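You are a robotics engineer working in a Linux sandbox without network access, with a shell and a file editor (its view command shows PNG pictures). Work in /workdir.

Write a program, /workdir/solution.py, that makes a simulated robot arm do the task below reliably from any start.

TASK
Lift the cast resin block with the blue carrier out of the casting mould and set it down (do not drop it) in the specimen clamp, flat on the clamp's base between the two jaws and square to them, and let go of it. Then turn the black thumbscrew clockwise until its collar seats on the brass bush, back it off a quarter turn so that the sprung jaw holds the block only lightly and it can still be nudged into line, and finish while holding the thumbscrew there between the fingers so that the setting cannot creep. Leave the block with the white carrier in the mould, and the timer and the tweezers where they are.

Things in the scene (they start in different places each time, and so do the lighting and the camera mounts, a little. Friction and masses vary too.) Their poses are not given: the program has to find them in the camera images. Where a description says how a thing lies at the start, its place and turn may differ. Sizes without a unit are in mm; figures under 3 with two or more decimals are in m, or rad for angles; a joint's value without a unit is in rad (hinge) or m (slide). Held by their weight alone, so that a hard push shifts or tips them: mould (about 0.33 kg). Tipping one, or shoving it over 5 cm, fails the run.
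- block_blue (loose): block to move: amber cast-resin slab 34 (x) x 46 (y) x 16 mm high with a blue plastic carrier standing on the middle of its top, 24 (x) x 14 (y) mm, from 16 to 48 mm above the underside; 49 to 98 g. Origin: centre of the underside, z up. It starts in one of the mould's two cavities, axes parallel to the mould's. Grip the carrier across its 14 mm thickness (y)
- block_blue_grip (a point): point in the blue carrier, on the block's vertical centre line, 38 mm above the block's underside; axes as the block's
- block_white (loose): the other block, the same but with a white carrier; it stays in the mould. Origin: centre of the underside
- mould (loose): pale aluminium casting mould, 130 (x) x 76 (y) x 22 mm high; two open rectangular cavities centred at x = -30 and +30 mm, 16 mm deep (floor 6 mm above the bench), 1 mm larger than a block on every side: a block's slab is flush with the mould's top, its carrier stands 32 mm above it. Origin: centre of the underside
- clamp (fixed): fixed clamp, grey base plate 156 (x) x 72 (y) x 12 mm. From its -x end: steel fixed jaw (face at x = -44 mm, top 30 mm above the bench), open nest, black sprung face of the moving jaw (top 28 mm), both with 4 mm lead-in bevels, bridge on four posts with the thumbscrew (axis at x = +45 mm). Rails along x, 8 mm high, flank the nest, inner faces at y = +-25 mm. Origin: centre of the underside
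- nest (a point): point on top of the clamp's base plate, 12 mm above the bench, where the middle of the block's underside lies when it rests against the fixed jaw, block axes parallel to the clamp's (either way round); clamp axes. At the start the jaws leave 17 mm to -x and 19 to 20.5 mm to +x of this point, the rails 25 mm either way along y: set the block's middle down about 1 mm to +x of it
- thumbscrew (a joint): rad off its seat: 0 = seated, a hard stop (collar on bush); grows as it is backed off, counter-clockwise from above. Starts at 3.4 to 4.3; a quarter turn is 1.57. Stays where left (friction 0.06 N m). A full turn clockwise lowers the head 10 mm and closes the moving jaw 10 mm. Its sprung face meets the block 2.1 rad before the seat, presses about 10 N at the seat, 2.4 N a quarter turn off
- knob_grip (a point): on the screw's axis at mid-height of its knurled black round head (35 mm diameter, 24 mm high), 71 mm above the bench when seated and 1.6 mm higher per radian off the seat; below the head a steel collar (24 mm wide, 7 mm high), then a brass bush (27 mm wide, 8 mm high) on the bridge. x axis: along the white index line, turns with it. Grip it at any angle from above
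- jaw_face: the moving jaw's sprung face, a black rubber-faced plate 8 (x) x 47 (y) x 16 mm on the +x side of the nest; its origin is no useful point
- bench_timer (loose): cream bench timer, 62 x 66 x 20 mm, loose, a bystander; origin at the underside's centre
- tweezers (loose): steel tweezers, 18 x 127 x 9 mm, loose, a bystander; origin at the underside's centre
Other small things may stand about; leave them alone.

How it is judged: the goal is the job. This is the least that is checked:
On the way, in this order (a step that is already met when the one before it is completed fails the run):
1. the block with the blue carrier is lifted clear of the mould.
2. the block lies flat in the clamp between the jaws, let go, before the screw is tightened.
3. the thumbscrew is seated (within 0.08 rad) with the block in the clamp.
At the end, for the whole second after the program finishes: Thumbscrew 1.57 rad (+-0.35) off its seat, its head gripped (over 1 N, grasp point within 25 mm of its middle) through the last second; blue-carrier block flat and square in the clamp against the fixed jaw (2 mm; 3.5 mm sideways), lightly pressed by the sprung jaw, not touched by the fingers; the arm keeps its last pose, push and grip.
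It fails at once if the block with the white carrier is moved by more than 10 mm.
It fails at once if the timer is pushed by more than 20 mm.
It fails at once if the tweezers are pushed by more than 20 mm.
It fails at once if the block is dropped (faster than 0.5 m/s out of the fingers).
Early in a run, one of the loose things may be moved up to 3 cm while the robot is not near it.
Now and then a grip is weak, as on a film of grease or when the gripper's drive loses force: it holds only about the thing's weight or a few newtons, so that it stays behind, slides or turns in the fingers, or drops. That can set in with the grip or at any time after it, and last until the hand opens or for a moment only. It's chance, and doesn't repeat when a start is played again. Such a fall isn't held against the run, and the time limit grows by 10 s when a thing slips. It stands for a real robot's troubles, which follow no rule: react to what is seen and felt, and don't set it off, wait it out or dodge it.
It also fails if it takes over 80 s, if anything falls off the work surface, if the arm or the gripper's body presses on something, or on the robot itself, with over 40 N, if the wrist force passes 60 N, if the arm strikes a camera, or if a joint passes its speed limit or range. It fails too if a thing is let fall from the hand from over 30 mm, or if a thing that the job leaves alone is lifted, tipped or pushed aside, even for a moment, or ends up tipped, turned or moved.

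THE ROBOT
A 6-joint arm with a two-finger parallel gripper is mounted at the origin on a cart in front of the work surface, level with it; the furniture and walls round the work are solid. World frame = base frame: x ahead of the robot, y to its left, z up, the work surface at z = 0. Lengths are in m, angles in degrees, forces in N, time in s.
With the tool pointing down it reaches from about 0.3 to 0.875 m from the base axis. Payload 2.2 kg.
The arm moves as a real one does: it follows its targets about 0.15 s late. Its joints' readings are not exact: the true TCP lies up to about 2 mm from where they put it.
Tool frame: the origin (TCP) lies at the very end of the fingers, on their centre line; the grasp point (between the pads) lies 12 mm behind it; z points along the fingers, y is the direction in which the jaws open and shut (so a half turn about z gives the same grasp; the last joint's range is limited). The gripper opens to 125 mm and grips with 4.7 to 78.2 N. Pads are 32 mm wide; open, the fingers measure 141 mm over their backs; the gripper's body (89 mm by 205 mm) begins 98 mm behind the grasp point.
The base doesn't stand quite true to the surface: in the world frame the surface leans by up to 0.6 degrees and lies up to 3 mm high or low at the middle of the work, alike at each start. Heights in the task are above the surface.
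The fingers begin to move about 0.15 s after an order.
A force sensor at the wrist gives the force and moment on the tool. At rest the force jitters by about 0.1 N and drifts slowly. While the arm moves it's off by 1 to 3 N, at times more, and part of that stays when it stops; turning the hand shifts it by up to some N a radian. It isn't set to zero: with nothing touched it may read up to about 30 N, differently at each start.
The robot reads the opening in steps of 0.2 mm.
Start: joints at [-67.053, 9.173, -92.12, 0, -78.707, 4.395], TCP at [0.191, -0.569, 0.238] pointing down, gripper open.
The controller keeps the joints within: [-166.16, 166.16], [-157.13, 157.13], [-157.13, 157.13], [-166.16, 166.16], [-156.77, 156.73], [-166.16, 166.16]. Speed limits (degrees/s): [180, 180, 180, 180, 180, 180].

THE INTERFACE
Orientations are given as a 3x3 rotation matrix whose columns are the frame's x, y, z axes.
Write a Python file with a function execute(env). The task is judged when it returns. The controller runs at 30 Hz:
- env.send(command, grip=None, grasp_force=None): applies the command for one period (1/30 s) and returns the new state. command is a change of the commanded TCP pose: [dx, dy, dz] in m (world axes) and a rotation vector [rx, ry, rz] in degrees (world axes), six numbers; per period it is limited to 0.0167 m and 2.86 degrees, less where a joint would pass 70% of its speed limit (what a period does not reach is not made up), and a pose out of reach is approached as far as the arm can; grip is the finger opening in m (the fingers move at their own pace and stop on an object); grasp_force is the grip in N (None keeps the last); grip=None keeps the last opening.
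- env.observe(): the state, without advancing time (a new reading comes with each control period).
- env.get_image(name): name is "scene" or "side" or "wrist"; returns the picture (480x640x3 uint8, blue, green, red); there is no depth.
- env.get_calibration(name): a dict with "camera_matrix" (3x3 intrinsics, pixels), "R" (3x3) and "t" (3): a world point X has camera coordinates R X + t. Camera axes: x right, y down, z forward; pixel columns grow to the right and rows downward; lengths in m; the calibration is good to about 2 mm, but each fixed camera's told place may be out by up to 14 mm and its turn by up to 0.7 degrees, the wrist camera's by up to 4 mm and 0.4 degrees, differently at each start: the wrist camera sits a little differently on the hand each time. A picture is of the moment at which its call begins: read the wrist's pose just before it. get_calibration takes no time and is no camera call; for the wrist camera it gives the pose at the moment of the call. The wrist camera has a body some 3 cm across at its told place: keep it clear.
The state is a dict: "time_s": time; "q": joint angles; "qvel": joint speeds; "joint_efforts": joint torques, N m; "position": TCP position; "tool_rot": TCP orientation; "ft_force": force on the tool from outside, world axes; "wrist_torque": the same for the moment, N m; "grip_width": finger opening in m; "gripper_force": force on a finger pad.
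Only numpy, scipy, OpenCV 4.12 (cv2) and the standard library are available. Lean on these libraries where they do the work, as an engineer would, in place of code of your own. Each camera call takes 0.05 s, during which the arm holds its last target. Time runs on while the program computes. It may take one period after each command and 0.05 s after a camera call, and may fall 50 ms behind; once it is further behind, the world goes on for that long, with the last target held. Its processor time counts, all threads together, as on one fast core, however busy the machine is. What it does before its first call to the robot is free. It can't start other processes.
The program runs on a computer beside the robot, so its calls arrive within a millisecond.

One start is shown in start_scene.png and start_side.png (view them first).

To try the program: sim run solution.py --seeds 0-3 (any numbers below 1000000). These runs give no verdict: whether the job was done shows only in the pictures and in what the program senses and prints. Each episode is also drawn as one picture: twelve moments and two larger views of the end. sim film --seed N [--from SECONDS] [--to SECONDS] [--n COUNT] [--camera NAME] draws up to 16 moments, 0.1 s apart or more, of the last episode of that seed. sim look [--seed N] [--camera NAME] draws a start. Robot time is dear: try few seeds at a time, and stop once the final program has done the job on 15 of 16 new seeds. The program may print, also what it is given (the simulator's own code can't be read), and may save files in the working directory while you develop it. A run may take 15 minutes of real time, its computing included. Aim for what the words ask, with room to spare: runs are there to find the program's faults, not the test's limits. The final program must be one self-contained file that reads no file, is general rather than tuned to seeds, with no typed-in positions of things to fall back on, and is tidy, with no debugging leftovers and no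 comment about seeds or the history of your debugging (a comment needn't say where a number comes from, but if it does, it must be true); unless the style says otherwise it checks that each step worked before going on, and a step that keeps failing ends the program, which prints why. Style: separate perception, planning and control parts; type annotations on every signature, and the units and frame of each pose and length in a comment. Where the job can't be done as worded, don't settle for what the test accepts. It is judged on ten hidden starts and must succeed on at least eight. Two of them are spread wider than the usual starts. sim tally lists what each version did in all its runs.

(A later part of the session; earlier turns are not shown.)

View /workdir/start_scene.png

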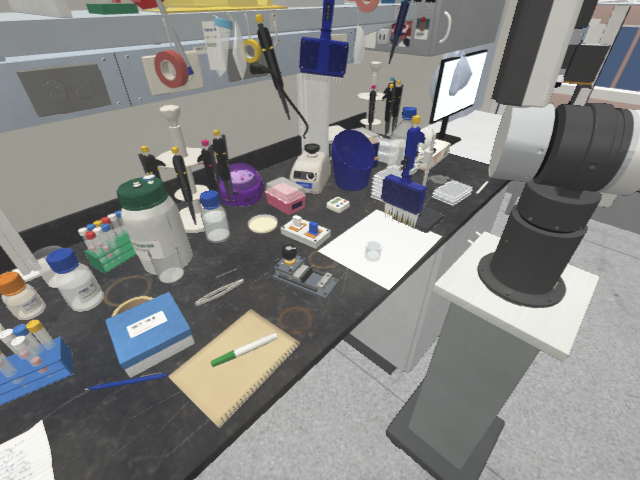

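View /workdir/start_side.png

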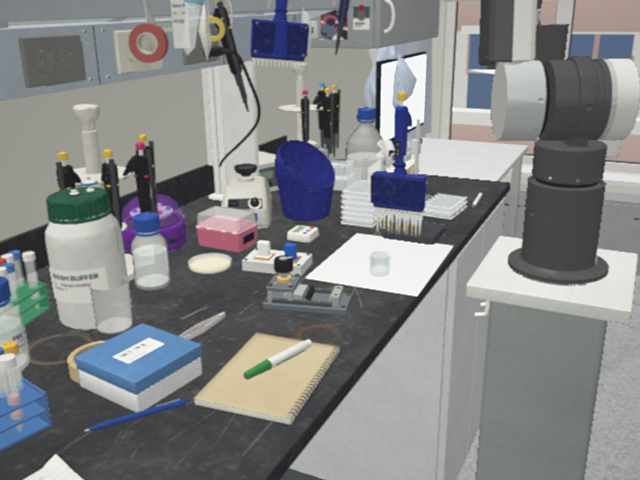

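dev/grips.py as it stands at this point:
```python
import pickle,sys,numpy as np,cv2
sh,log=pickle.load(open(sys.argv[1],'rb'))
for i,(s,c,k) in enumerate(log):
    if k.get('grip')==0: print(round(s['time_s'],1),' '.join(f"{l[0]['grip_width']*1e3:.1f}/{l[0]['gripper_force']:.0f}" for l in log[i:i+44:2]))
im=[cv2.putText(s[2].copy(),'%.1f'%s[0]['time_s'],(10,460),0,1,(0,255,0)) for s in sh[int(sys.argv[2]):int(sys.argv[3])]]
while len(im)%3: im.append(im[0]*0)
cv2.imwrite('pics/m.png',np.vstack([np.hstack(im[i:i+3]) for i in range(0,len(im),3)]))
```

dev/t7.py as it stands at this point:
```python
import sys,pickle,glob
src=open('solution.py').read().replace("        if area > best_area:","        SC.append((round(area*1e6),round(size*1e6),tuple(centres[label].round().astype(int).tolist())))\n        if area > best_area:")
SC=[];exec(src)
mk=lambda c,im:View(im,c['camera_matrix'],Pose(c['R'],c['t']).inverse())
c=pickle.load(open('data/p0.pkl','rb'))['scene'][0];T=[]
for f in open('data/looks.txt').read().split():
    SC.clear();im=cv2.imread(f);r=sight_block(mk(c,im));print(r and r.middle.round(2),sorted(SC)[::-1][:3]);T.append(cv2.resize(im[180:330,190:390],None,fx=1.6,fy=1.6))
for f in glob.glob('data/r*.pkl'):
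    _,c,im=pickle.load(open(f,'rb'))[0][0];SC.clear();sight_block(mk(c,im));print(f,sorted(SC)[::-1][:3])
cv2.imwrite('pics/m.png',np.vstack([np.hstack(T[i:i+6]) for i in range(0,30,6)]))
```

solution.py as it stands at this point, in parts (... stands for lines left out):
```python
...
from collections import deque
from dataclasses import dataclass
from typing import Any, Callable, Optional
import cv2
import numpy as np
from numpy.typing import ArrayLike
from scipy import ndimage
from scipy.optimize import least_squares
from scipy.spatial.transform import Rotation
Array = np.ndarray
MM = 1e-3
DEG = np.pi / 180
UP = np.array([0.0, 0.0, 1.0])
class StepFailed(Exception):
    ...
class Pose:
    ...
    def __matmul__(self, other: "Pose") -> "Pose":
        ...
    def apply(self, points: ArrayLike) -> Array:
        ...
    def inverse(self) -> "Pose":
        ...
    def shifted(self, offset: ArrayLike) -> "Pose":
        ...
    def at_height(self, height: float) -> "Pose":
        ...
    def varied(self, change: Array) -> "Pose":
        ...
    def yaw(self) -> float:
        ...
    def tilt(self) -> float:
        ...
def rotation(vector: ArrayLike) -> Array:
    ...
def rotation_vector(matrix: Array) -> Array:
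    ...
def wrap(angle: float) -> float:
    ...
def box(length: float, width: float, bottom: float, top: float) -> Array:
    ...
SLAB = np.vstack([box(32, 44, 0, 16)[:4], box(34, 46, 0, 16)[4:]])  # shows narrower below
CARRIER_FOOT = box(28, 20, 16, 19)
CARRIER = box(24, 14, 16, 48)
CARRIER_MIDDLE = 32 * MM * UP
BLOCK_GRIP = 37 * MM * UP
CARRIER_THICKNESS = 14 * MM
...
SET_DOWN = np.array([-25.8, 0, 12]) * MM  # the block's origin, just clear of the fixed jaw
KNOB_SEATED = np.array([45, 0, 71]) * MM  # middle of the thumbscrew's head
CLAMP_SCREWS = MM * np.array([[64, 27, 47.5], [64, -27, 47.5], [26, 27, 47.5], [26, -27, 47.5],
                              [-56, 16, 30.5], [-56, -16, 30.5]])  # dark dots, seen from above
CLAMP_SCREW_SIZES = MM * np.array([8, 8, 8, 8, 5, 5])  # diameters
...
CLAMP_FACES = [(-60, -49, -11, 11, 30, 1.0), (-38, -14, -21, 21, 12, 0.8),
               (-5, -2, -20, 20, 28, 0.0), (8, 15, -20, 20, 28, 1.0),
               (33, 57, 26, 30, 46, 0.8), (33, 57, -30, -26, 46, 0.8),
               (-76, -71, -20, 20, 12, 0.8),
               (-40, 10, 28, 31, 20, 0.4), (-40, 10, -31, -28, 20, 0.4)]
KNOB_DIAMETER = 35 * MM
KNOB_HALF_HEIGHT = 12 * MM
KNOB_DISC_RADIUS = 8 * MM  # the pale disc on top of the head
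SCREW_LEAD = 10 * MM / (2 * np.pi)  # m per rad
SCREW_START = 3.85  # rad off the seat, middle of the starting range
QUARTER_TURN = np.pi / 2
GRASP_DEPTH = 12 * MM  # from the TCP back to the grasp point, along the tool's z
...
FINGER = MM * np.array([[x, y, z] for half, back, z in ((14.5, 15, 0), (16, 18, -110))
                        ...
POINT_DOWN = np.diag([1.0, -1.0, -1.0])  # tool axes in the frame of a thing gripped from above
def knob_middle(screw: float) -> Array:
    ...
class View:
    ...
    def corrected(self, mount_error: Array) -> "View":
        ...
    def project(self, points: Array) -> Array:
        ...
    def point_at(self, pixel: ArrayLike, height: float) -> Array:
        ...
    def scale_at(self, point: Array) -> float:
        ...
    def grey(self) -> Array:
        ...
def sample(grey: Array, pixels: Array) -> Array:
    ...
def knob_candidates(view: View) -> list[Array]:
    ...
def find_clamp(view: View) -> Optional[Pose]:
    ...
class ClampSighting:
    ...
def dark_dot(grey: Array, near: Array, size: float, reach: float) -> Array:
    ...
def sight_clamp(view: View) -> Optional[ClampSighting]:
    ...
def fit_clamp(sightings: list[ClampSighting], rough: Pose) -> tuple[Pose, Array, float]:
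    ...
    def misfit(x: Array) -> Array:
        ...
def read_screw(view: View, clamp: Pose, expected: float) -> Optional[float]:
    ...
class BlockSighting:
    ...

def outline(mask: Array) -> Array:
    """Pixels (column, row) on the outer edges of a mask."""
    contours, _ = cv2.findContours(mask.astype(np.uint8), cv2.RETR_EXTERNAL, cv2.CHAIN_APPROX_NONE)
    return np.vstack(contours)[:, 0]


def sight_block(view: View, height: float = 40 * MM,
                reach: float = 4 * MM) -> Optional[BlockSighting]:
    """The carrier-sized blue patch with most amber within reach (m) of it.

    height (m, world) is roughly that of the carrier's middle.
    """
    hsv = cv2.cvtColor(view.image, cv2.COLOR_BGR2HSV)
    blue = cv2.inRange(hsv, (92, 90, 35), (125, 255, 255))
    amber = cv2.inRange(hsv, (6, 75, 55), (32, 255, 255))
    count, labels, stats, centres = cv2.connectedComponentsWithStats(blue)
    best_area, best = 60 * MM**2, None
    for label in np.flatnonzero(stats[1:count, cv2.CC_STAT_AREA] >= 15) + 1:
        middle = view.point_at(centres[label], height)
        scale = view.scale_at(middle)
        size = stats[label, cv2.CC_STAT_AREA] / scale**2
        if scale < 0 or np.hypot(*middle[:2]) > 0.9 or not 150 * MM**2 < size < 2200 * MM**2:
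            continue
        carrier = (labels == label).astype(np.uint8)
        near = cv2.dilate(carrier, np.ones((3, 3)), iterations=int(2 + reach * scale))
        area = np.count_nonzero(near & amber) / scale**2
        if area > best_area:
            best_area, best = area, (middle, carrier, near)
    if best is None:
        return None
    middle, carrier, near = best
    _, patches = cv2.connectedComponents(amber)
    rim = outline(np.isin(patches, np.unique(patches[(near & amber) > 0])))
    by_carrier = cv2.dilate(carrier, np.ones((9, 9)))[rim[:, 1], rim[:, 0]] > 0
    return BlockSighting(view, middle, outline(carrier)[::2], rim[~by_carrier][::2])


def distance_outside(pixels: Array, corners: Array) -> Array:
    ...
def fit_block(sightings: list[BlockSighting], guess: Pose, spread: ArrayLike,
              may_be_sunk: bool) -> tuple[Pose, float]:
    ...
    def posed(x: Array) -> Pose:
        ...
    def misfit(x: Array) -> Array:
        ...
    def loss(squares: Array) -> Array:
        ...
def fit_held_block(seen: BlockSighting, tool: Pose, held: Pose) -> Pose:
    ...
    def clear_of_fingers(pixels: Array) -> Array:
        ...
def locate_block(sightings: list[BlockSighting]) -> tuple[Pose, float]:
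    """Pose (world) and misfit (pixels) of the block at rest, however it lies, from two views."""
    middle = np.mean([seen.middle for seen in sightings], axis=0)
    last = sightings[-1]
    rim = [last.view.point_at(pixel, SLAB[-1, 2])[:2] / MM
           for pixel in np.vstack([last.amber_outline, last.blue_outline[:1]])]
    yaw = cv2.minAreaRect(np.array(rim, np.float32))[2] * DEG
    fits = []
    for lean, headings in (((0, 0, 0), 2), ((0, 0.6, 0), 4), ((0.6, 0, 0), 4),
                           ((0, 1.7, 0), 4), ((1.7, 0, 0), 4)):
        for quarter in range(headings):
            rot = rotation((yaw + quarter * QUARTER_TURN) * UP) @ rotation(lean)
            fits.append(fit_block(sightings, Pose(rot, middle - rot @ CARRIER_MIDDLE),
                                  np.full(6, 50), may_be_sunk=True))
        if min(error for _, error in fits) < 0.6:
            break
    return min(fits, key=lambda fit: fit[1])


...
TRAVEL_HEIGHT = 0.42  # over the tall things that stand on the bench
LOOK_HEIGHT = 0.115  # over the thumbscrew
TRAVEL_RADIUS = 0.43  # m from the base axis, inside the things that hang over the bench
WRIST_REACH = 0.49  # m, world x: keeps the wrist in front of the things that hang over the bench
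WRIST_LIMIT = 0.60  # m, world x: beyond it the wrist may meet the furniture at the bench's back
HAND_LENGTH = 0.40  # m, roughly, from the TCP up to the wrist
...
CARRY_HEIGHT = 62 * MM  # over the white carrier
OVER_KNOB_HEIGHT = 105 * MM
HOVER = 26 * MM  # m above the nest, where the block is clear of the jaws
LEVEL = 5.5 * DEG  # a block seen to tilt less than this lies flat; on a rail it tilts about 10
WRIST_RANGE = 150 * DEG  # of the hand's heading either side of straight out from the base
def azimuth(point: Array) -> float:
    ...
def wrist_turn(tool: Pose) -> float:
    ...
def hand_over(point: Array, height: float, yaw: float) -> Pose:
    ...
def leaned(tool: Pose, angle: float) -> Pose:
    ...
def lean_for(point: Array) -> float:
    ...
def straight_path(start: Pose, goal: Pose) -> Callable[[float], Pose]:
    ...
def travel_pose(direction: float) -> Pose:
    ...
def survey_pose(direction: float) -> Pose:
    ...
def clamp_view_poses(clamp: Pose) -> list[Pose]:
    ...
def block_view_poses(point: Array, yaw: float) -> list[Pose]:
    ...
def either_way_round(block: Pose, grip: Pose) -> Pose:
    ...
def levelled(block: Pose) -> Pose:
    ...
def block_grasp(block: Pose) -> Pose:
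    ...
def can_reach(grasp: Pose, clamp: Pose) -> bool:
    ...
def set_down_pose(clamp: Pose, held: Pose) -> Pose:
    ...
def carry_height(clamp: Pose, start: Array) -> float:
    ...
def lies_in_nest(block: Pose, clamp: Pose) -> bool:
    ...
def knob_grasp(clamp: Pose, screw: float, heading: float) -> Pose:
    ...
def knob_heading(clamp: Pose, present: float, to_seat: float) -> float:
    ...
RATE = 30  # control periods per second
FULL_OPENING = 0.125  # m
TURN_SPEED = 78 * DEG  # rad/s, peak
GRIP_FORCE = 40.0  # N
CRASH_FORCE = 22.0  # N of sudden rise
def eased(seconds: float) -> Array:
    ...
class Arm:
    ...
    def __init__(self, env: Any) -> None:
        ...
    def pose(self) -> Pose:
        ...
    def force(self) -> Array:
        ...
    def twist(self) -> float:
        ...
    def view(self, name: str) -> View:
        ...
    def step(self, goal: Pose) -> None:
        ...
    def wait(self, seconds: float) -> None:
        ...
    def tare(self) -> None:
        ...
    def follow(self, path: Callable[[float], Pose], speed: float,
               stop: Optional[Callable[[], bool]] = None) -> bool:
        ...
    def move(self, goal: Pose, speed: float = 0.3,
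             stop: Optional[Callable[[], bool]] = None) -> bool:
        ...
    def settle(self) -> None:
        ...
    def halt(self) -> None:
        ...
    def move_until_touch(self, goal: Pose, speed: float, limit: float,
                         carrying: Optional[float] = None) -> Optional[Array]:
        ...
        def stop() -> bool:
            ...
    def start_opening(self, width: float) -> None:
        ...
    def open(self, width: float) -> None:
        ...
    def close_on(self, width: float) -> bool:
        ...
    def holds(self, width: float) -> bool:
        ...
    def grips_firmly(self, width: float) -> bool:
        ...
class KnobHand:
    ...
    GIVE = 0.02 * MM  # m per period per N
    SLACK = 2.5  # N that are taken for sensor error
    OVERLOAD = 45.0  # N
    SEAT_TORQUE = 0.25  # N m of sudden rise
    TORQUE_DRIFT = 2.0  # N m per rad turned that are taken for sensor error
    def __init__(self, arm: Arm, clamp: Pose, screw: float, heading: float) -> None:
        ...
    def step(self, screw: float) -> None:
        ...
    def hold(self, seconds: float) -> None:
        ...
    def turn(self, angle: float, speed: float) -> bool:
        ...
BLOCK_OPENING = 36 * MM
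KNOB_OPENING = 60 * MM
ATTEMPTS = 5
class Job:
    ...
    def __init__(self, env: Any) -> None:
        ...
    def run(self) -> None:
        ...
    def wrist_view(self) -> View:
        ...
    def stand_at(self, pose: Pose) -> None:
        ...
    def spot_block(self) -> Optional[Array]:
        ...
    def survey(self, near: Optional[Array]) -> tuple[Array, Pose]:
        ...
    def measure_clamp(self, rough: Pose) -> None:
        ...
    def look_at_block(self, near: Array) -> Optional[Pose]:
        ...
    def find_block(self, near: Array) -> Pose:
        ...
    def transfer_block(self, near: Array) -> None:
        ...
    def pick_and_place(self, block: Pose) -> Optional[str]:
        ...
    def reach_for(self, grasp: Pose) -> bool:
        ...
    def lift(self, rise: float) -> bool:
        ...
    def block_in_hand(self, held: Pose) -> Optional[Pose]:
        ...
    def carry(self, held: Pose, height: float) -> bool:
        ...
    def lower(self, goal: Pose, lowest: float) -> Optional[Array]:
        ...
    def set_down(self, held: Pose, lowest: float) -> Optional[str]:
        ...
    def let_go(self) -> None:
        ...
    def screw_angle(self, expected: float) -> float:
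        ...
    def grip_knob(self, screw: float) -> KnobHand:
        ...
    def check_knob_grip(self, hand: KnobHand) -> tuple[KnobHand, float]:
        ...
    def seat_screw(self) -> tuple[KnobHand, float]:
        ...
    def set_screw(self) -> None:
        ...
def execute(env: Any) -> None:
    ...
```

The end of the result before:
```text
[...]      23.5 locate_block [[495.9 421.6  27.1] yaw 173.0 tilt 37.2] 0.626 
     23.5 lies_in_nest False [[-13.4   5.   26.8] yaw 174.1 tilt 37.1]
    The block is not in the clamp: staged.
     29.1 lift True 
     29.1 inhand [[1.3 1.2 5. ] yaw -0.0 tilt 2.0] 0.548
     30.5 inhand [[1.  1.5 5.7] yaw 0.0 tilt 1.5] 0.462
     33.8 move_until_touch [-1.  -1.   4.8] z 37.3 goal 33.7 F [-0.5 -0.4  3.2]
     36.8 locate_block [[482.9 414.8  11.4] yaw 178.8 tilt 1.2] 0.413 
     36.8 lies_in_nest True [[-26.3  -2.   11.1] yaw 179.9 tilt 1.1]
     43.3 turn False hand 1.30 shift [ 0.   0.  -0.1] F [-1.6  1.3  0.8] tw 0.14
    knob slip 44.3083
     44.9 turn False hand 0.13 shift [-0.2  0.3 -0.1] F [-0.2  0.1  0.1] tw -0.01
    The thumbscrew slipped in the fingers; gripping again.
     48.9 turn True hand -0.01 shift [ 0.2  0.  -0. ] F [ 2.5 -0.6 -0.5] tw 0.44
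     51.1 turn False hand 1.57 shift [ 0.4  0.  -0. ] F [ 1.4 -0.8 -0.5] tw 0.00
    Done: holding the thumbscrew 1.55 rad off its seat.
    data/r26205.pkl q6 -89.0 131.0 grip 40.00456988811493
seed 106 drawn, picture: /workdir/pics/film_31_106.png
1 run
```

```bash
cd /workdir; cat > dev/t8.py <<'E'
import sys,pickle,glob;sys.path.insert(0,'.')
from solution import *
mk=lambda c,im:View(im,c['camera_matrix'],Pose(c['R'],c['t']).inverse())
sh,_=pickle.load(open('data/r26205.pkl','rb'));r=[]
for s,c,im in sh[5:8]:
    v=mk(c,im);b=sight_block(v);x,y=(v.project(b.middle)-70).astype(int);y=max(y,0)
    o=cv2.resize(im[y:y+140,x:x+140],None,fx=4,fy=4,interpolation=2)
    for P,col in((b.blue_outline,(0,255,0)),(b.amber_outline,(0,0,255))):
        for p in P: cv2.circle(o,(int((p[0]-x)*4+2),int((p[1]-y)*4+2)),1,col,-1)
    r.append(o)
cv2.imwrite('pics/m.png',np.hstack(r))
# lighting stress on recorded pictures
for name,g in(('dark',(.55,.55,.55)),('bright',(1.3,1.3,1.3)),('warm',(.86,1,1.1)),('cool',(1.12,1,.88))):
    out=[]
    for f in sorted(glob.glob('data/r*.pkl')):
        sh,_=pickle.load(open(f,'rb'));i=next(k for k,s in enumerate(sh) if s[0]['position'][2]<.2);res=[]
        for gain in((1,1,1),g):
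            V=[mk(c,np.clip(im*np.array(gain),0,255).astype('u1')) for s,c,im in sh]
            try:
                c,m,e=fit_clamp([sight_clamp(v) for v in V[i:i+3]],find_clamp(V[i-1]));b,eb=locate_block([sight_block(v.corrected(m)) for v in V[i+3:i+5]])
                assert read_screw(V[i+1].corrected(m),c,3.85) is not None
                res.append((c,levelled(b),e,eb))
            except Exception as x: print(name,f,'FAIL',repr(x)[:60])
        if len(res)==2: out.append((np.linalg.norm((res[0][0].pos-res[1][0].pos)[:2])*1e3,np.linalg.norm((res[0][1].pos-res[1][1].pos)[:2])*1e3,res[1][1].tilt/DEG,res[1][2],res[1][3]))
    print(name,len(out),np.max(out,0).round(2))
E
python3 dev/t8.py
```

View /workdir/pics/m.png

```text
dark 22 [0.09 0.05 0.   0.46 0.65]
bright 22 [0.08 0.05 0.   0.46 0.65]
warm 22 [9.000e-02 1.260e+02 1.228e+02 4.500e-01 3.440e+00]
cool 22 [0.09 0.25 0.   0.46 0.87]
```

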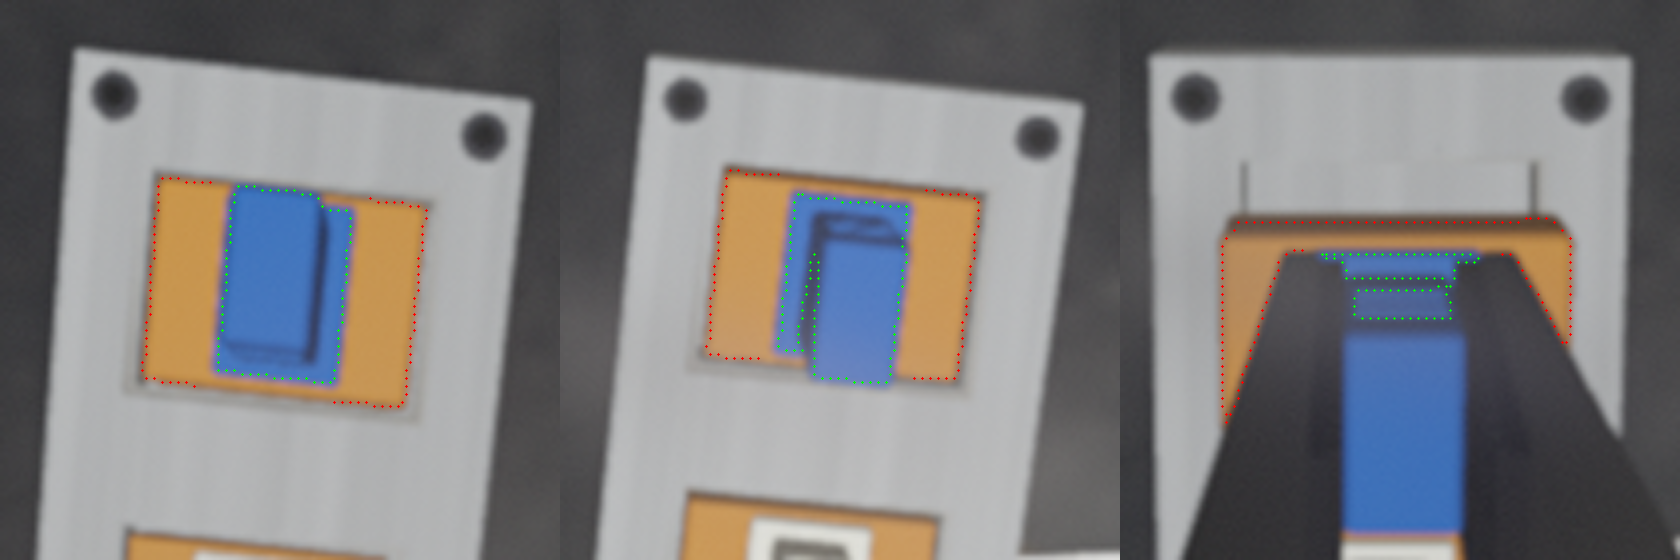

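```bash
cd /workdir; python3 - <<'E'
s=open('solution.py').read()
def rep(a,b):
    global s
    assert s.count(a)==1,a
    s=s.replace(a,b)
rep('''def sight_block(''','''def colour_masks(image: Array) -> tuple[Array, Array]:
    """Masks of the blue and of the amber pixels, white-balanced on the mostly grey scene."""
    coarse = image[::8, ::8].reshape(-1, 3) + 1.0
    cast = np.median(coarse / coarse[:, 1:2], axis=0)
    hsv = cv2.cvtColor(cv2.transform(image, np.diag(cast.min() / cast)), cv2.COLOR_BGR2HSV)
    blue = cv2.inRange(hsv, (92, 85, 35), (125, 255, 255))
    amber = cv2.inRange(hsv, (6, 70, 50), (32, 255, 255))
    return cv2.morphologyEx(blue, cv2.MORPH_CLOSE, np.ones((7, 7))), amber


def sight_block(''')
i=s.index("    hsv = cv2.cvtColor(view.image");j=s.index("    count, labels")
s=s[:i]+"    blue, amber = colour_masks(view.image)\n"+s[j:]
rep("for _, error in fits) < 0.6","for _, error in fits) < 0.7")
open('solution.py','w').write(s)
E
python3 dev/t8.py; python3 dev/t7.py | cut -c1-75 | awk 'NR%2'; awk 'length>100' solution.py; python3 -m pyflakes solution.py 2>&1 | head
```

View /workdir/pics/m.png

```text
dark 22 [0.09 0.05 0.   0.46 0.48]
bright 22 [0.08 0.06 0.   0.46 0.48]
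warm 22 [0.09 0.04 0.   0.45 0.48]
cool 22 [0.09 0.05 0.   0.46 0.48]
[0.61 0.25 0.04] [(386, 966, (298, 218)), (0, 856, (298, 183))]
[0.57 0.24 0.04] [(367, 930, (310, 221)), (6, 1101, (134, 385)), (0, 790, (
[0.53 0.39 0.04] [(400, 853, (279, 247)), (0, 660, (307, 197)), (0, 240, (2
[0.53 0.35 0.04] [(425, 935, (288, 242)), (0, 757, (297, 188)), (0, 305, (2
[0.46 0.34 0.04] [(405, 902, (311, 252)), (0, 740, (308, 186))]
[0.41 0.33 0.04] [(390, 886, (328, 258)), (0, 803, (310, 186)), (0, 316, (3
[0.48 0.37 0.04] [(449, 814, (298, 254)), (0, 1103, (132, 390)), (0, 705, (
[0.52 0.34 0.04] [(501, 819, (294, 242)), (0, 790, (304, 186))]
[0.49 0.34 0.04] [(447, 866, (301, 247)), (0, 753, (303, 186))]
[0.56 0.28 0.04] [(377, 835, (303, 228)), (0, 703, (306, 195))]
[0.48 0.26 0.04] [(391, 796, (327, 235)), (0, 681, (307, 197))]
[0.42 0.37 0.04] [(414, 833, (313, 264)), (0, 583, (304, 200))]
[0.59 0.26 0.04] [(416, 900, (300, 221)), (0, 832, (303, 185))]
[0.52 0.36 0.04] [(359, 746, (289, 245)), (0, 570, (309, 199)), (0, 204, (4
[0.49 0.22 0.04] [(388, 887, (333, 229)), (0, 697, (315, 193)), (0, 259, (3
data/r98656.pkl [(378, 880, (319, 218)), (15, 1209, (132, 372)), (0, 779, (
data/r00474.pkl [(408, 1019, (298, 218)), (18, 1329, (120, 387)), (0, 895, 
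data/r57847.pkl [(479, 819, (304, 258)), (3, 1196, (116, 393)), (0, 750, (3
data/r97535.pkl [(478, 873, (305, 250)), (0, 1186, (122, 381)), (0, 811, (3
data/r93077.pkl [(426, 851, (303, 251)), (8, 1214, (112, 389)), (0, 780, (3
data/r07327.pkl [(474, 947, (322, 227)), (0, 1316, (116, 390)), (0, 883, (3
data/r62401.pkl [(523, 920, (338, 226)), (19, 1269, (134, 379)), (0, 824, (
data/r49764.pkl [(501, 809, (318, 229)), (0, 1256, (137, 383)), (0, 727, (3
data/r53595.pkl [(442, 906, (301, 255)), (0, 755, (309, 192))]
data/r23866.pkl [(407, 941, (343, 275)), (0, 1291, (120, 394)), (0, 801, (3
data/r66302.pkl [(435, 937, (332, 228)), (6, 1221, (125, 373)), (0, 760, (3
```

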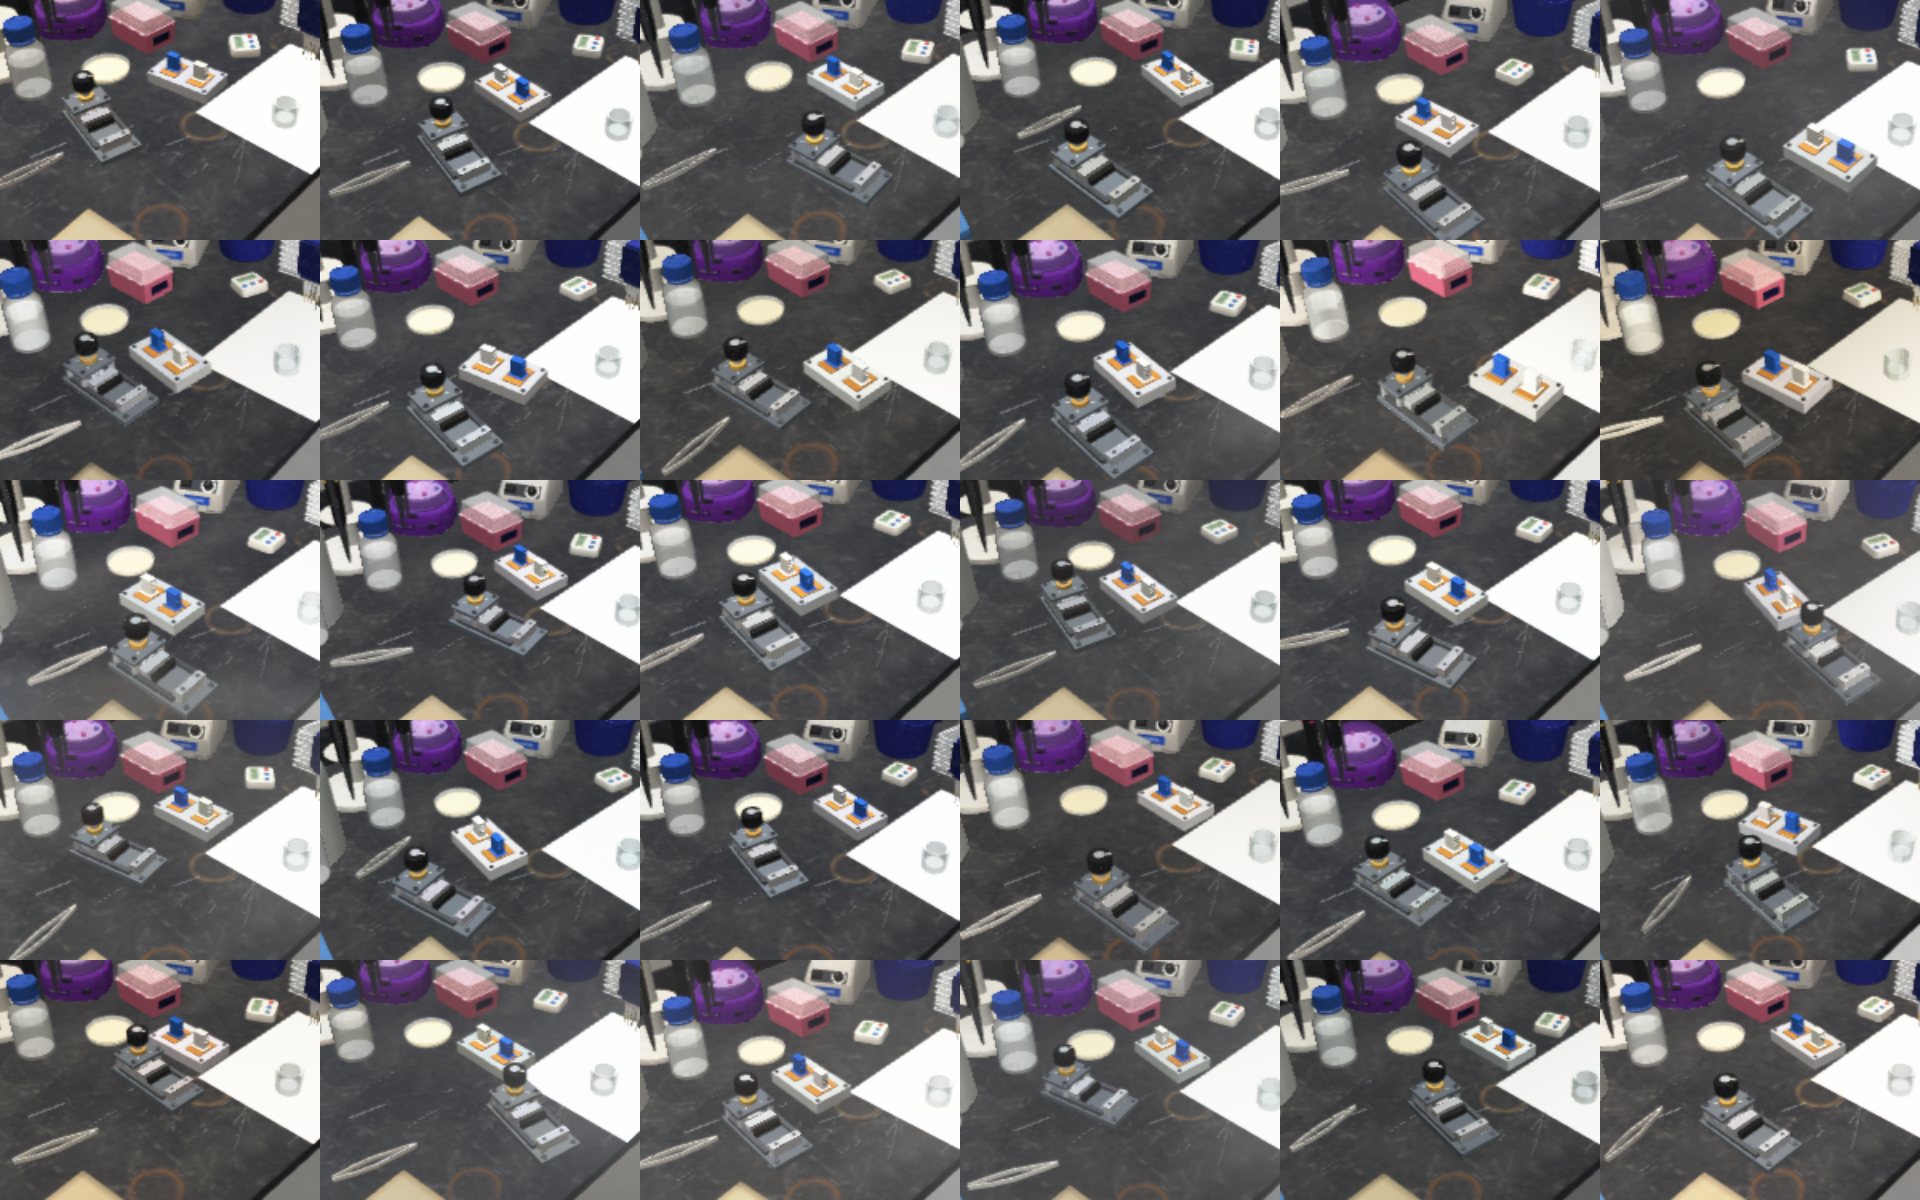

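```bash
cd /workdir; sim run solution.py --seeds 5000-5007
```

```text
seed 5000: ran (39.24 s, 0.11 s of it while the program computed)
  peaks (forces smoothed over 0.04 s; joint_speed as a share of its limit): {'wrist_N': 6.13, 'joint_speed': 0.49}
  printed:
    Done: holding the thumbscrew 1.55 rad off its seat.
seed 5001: ran (38.81 s, 0.07 s of it while the program computed)
  peaks (forces smoothed over 0.04 s; joint_speed as a share of its limit): {'wrist_N': 7.22, 'joint_speed': 0.45}
  printed:
    Done: holding the thumbscrew 1.57 rad off its seat.
seed 5002: ran (39.19 s, 0.06 s of it while the program computed)
  peaks (forces smoothed over 0.04 s; joint_speed as a share of its limit): {'wrist_N': 7.36, 'joint_speed': 0.47}
  printed:
    The grip on the carrier is weak; putting it back to grip again.
    Done: holding the thumbscrew 1.57 rad off its seat.
seed 5003: ran (38.43 s, 0.12 s of it while the program computed)
  peaks (forces smoothed over 0.04 s; joint_speed as a share of its limit): {'wrist_N': 6.57, 'joint_speed': 0.45}
  printed:
    Done: holding the thumbscrew 1.54 rad off its seat.
seed 5004: ran (38.73 s)
  peaks (forces smoothed over 0.04 s; joint_speed as a share of its limit): {'wrist_N': 6.49, 'joint_speed': 0.49}
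  printed:
    Done: holding the thumbscrew 1.55 rad off its seat.
seed 5005: ran (46.32 s, 0.12 s of it while the program computed)
  peaks (forces smoothed over 0.04 s; joint_speed as a share of its limit): {'wrist_N': 12.63, 'joint_speed': 0.49}
  printed:
    The grip on the carrier is weak; putting it back to grip again.
    The block is not in the clamp: it did not come up with the fingers.
    Done: holding the thumbscrew 1.57 rad off its seat.
seed 5006: ran (38.11 s, 0.11 s of it while the program computed)
  peaks (forces smoothed over 0.04 s; joint_speed as a share of its limit): {'wrist_N': 6.3, 'joint_speed': 0.49}
  printed:
    Done: holding the thumbscrew 1.57 rad off its seat.
seed 5007: ran (38.21 s, 0.11 s of it while the program computed)
  peaks (forces smoothed over 0.04 s; joint_speed as a share of its limit): {'wrist_N': 5.88, 'joint_speed': 0.46}
  printed:
    Done: holding the thumbscrew 1.57 rad off its seat.
seed 5000 drawn, picture: /workdir/pics/film_39_5000.png
seed 5001 drawn, picture: /workdir/pics/film_39_5001.png
seed 5002 drawn, picture: /workdir/pics/film_39_5002.png
seed 5003 drawn, picture: /workdir/pics/film_39_5003.png
seed 5004 drawn, picture: /workdir/pics/film_39_5004.png
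seed 5005 drawn, picture: /workdir/pics/film_39_5005.png
seed 5006 drawn, picture: /workdir/pics/film_39_5006.png
seed 5007 drawn, picture: /workdir/pics/film_39_5007.png
8 run
```

```bash
cd /workdir; sim run solution.py --seeds 5008-5015 | grep -v drawn; python3 -c "
import cv2,glob,numpy as np
T=[]
for s in range(5000,5016):
    im=cv2.imread(glob.glob(f'pics/film_*_{s}.png')[0]);t=np.hstack([im[830:1050,210:410],im[810:1030,740:1020]]);T.append(cv2.putText(t,str(s),(3,16),0,.6,(0,255,255),2))
cv2.imwrite('pics/m.png',np.vstack([np.hstack(T[i:i+4]) for i in range(0,16,4)]))"; sim film --seed 5005 --from 14.5 --to 19 --n 12 --camera wrist; sim tally | tail -15
```

View /workdir/pics/m.png

```text
seed 5008: ran (38.9 s)
  peaks (forces smoothed over 0.04 s; joint_speed as a share of its limit): {'wrist_N': 7.35, 'joint_speed': 0.46}
  printed:
    Done: holding the thumbscrew 1.55 rad off its seat.
seed 5009: ran (41.03 s, 0.05 s of it while the program computed)
  peaks (forces smoothed over 0.04 s; joint_speed as a share of its limit): {'wrist_N': 9.79, 'joint_speed': 0.54}
  printed:
    Done: holding the thumbscrew 1.55 rad off its seat.
seed 5010: ran (40.02 s, 0.05 s of it while the program computed)
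  peaks (forces smoothed over 0.04 s; joint_speed as a share of its limit): {'wrist_N': 5.69, 'joint_speed': 0.45}
  printed:
    The grip on the carrier is weak; putting it back to grip again.
    Done: holding the thumbscrew 1.57 rad off its seat.
seed 5011: ran (41.93 s, 0.12 s of it while the program computed)
  peaks (forces smoothed over 0.04 s; joint_speed as a share of its limit): {'wrist_N': 6.54, 'joint_speed': 0.51}
  printed:
    Done: holding the thumbscrew 1.57 rad off its seat.
seed 5012: ran (38.37 s)
  peaks (forces smoothed over 0.04 s; joint_speed as a share of its limit): {'wrist_N': 5.27, 'joint_speed': 0.47}
  printed:
    Done: holding the thumbscrew 1.55 rad off its seat.
seed 5013: ran (39.58 s, 0.07 s of it while the program computed)
  peaks (forces smoothed over 0.04 s; joint_speed as a share of its limit): {'wrist_N': 4.94, 'joint_speed': 0.5}
  printed:
    Done: holding the thumbscrew 1.55 rad off its seat.
seed 5014: ran (39.08 s, 0.12 s of it while the program computed)
  peaks (forces smoothed over 0.04 s; joint_speed as a share of its limit): {'wrist_N': 7.95, 'joint_speed': 0.45}
  printed:
    Done: holding the thumbscrew 1.57 rad off its seat.
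seed 5015: ran (38.67 s, 0.13 s of it while the program computed)
  peaks (forces smoothed over 0.04 s; joint_speed as a share of its limit): {'wrist_N': 6.93, 'joint_speed': 0.49}
  printed:
    Done: holding the thumbscrew 1.55 rad off its seat.
8 run
picture: /workdir/pics/part_1_5005.png
versions 1-3: 3 runs
version 4, dev/traced.py: 2 runs, on seeds 1-2; peak wrist force 8 N, highest fall 0 mm, largest shift of a thing to be left alone 1 mm
version 5, dev/traced.py: 4 runs, on seeds 3-6; peak wrist force 45 N, highest fall 0 mm, largest shift of a thing to be left alone 1 mm
version 6, dev/p2.py: 1 runs, on seeds 4; peak wrist force 3 N, highest fall 0 mm, largest shift of a thing to be left alone 0 mm
version 7, dev/traced.py: 2 runs, on seeds 4-5; peak wrist force 10 N, highest fall 0 mm, largest shift of a thing to be left alone 0 mm
version 8, dev/traced.py: 4 runs, on seeds 100,105,117,124; peak wrist force 12 N, highest fall 0 mm, largest shift of a thing to be left alone 1 mm
version 9, dev/traced.py: 3 runs, on seeds 101-103; peak wrist force 11 N, highest fall 1 mm, largest shift of a thing to be left alone 1 mm
version 10, dev/traced.py: 8 runs, on seeds 101,200-206; peak wrist force 13 N, highest fall 0 mm, largest shift of a thing to be left alone 1 mm
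version 11, dev/traced.py: 1 runs, on seeds 129; peak wrist force 15 N, highest fall 3 mm, largest shift of a thing to be left alone 2 mm
version 12, dev/traced.py: 1 runs, on seeds 106; peak wrist force 10 N, highest fall 0 mm, largest shift of a thing to be left alone 1 mm
version 13, dev/traced.py: 1 runs, on seeds 129; peak wrist force 6 N, highest fall 0 mm, largest shift of a thing to be left alone 2 mm
version 14, dev/traced.py: 1 runs, on seeds 106; peak wrist force 10 N, highest fall 0 mm, largest shift of a thing to be left alone 1 mm
version 15, solution.py as it stands: 16 runs, on seeds 5000-5015; peak wrist force 13 N, highest fall 0 mm, largest shift of a thing to be left alone 1 mm
```

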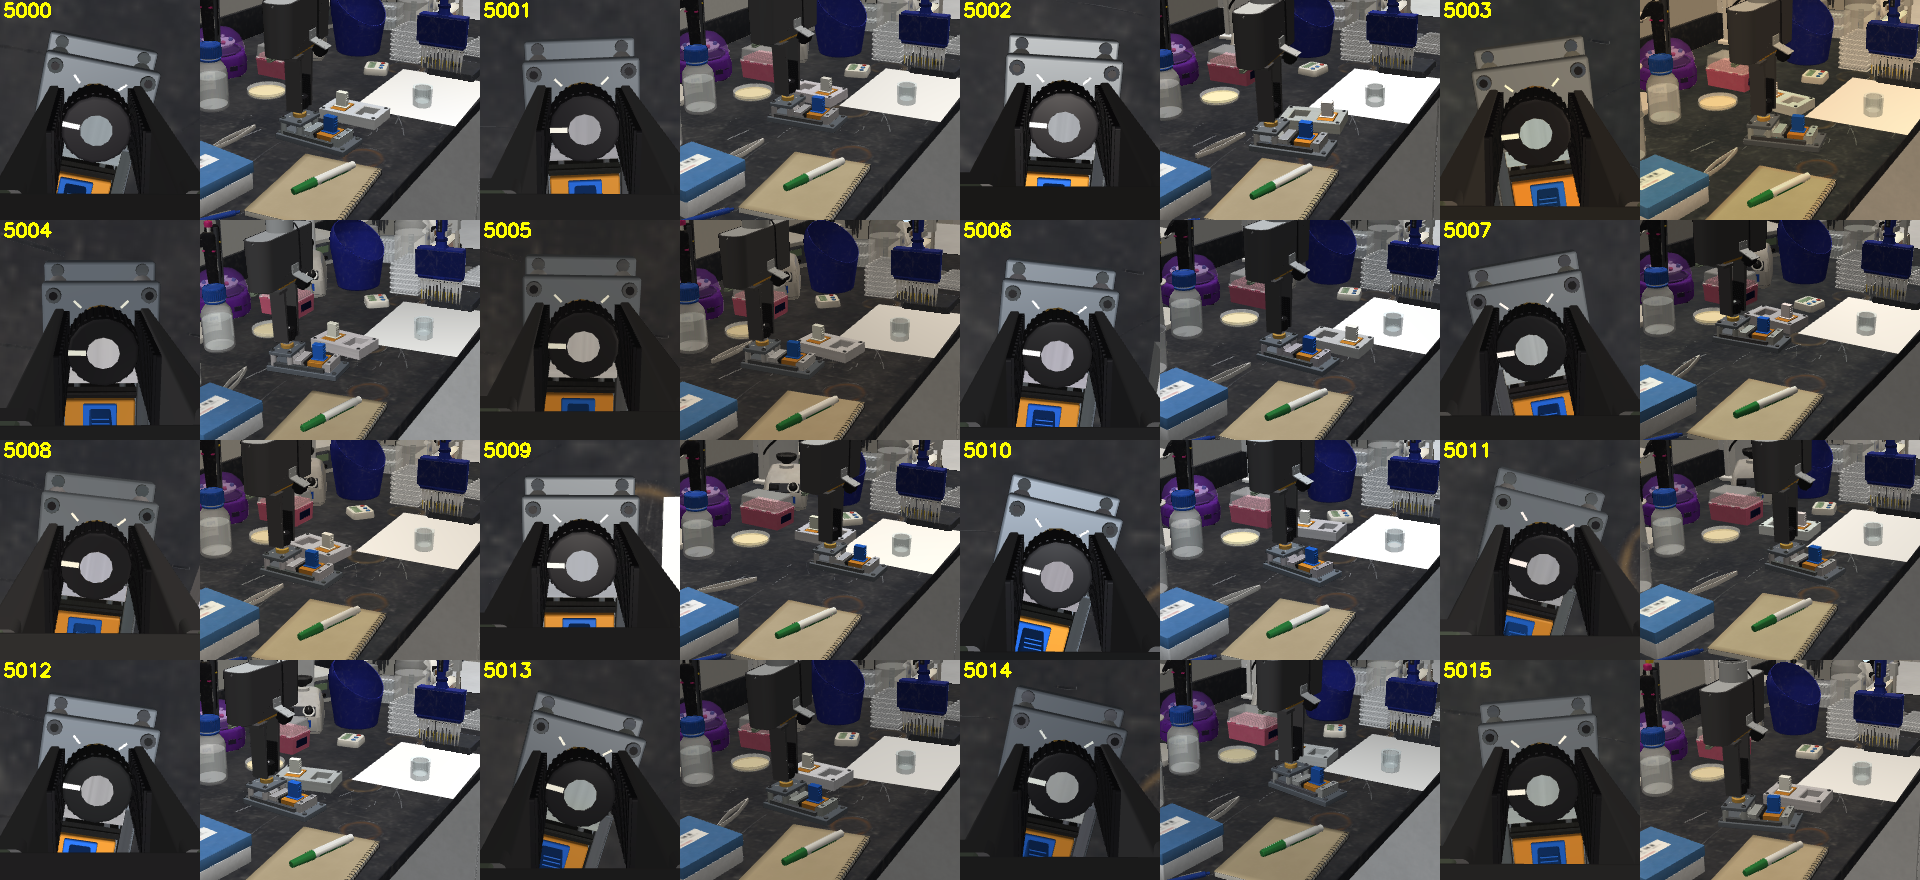

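View /workdir/pics/part_1_5005.png

```bash
cd /workdir; grep -n -i -E "seed|debug|pickle|todo" solution.py; python3 - <<'E'
import ast,re
s=open('solution.py').read();t=ast.parse(s)
for n in ast.walk(t):
    if isinstance(n,ast.FunctionDef):
        if n.returns is None or any(a.annotation is None and a.arg!='self' for a in n.args.args): print('unannotated',n.name)
        if len(re.findall(r'\b'+n.name+r'\b',s))<2: print('once',n.name)
for c in re.findall(r'^([A-Z_]+) =',s,re.M):
    if len(re.findall(r'\b'+c+r'\b',s))<2: print('unused',c)
E
```

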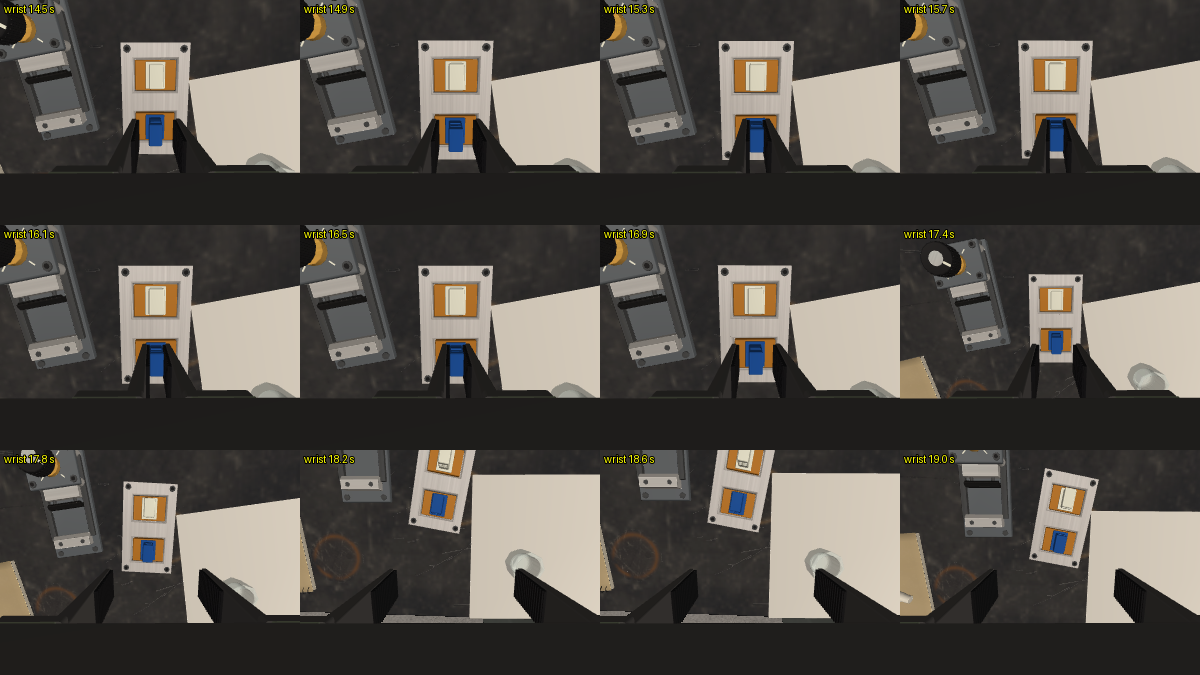

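```text
once execute
once __matmul__
```

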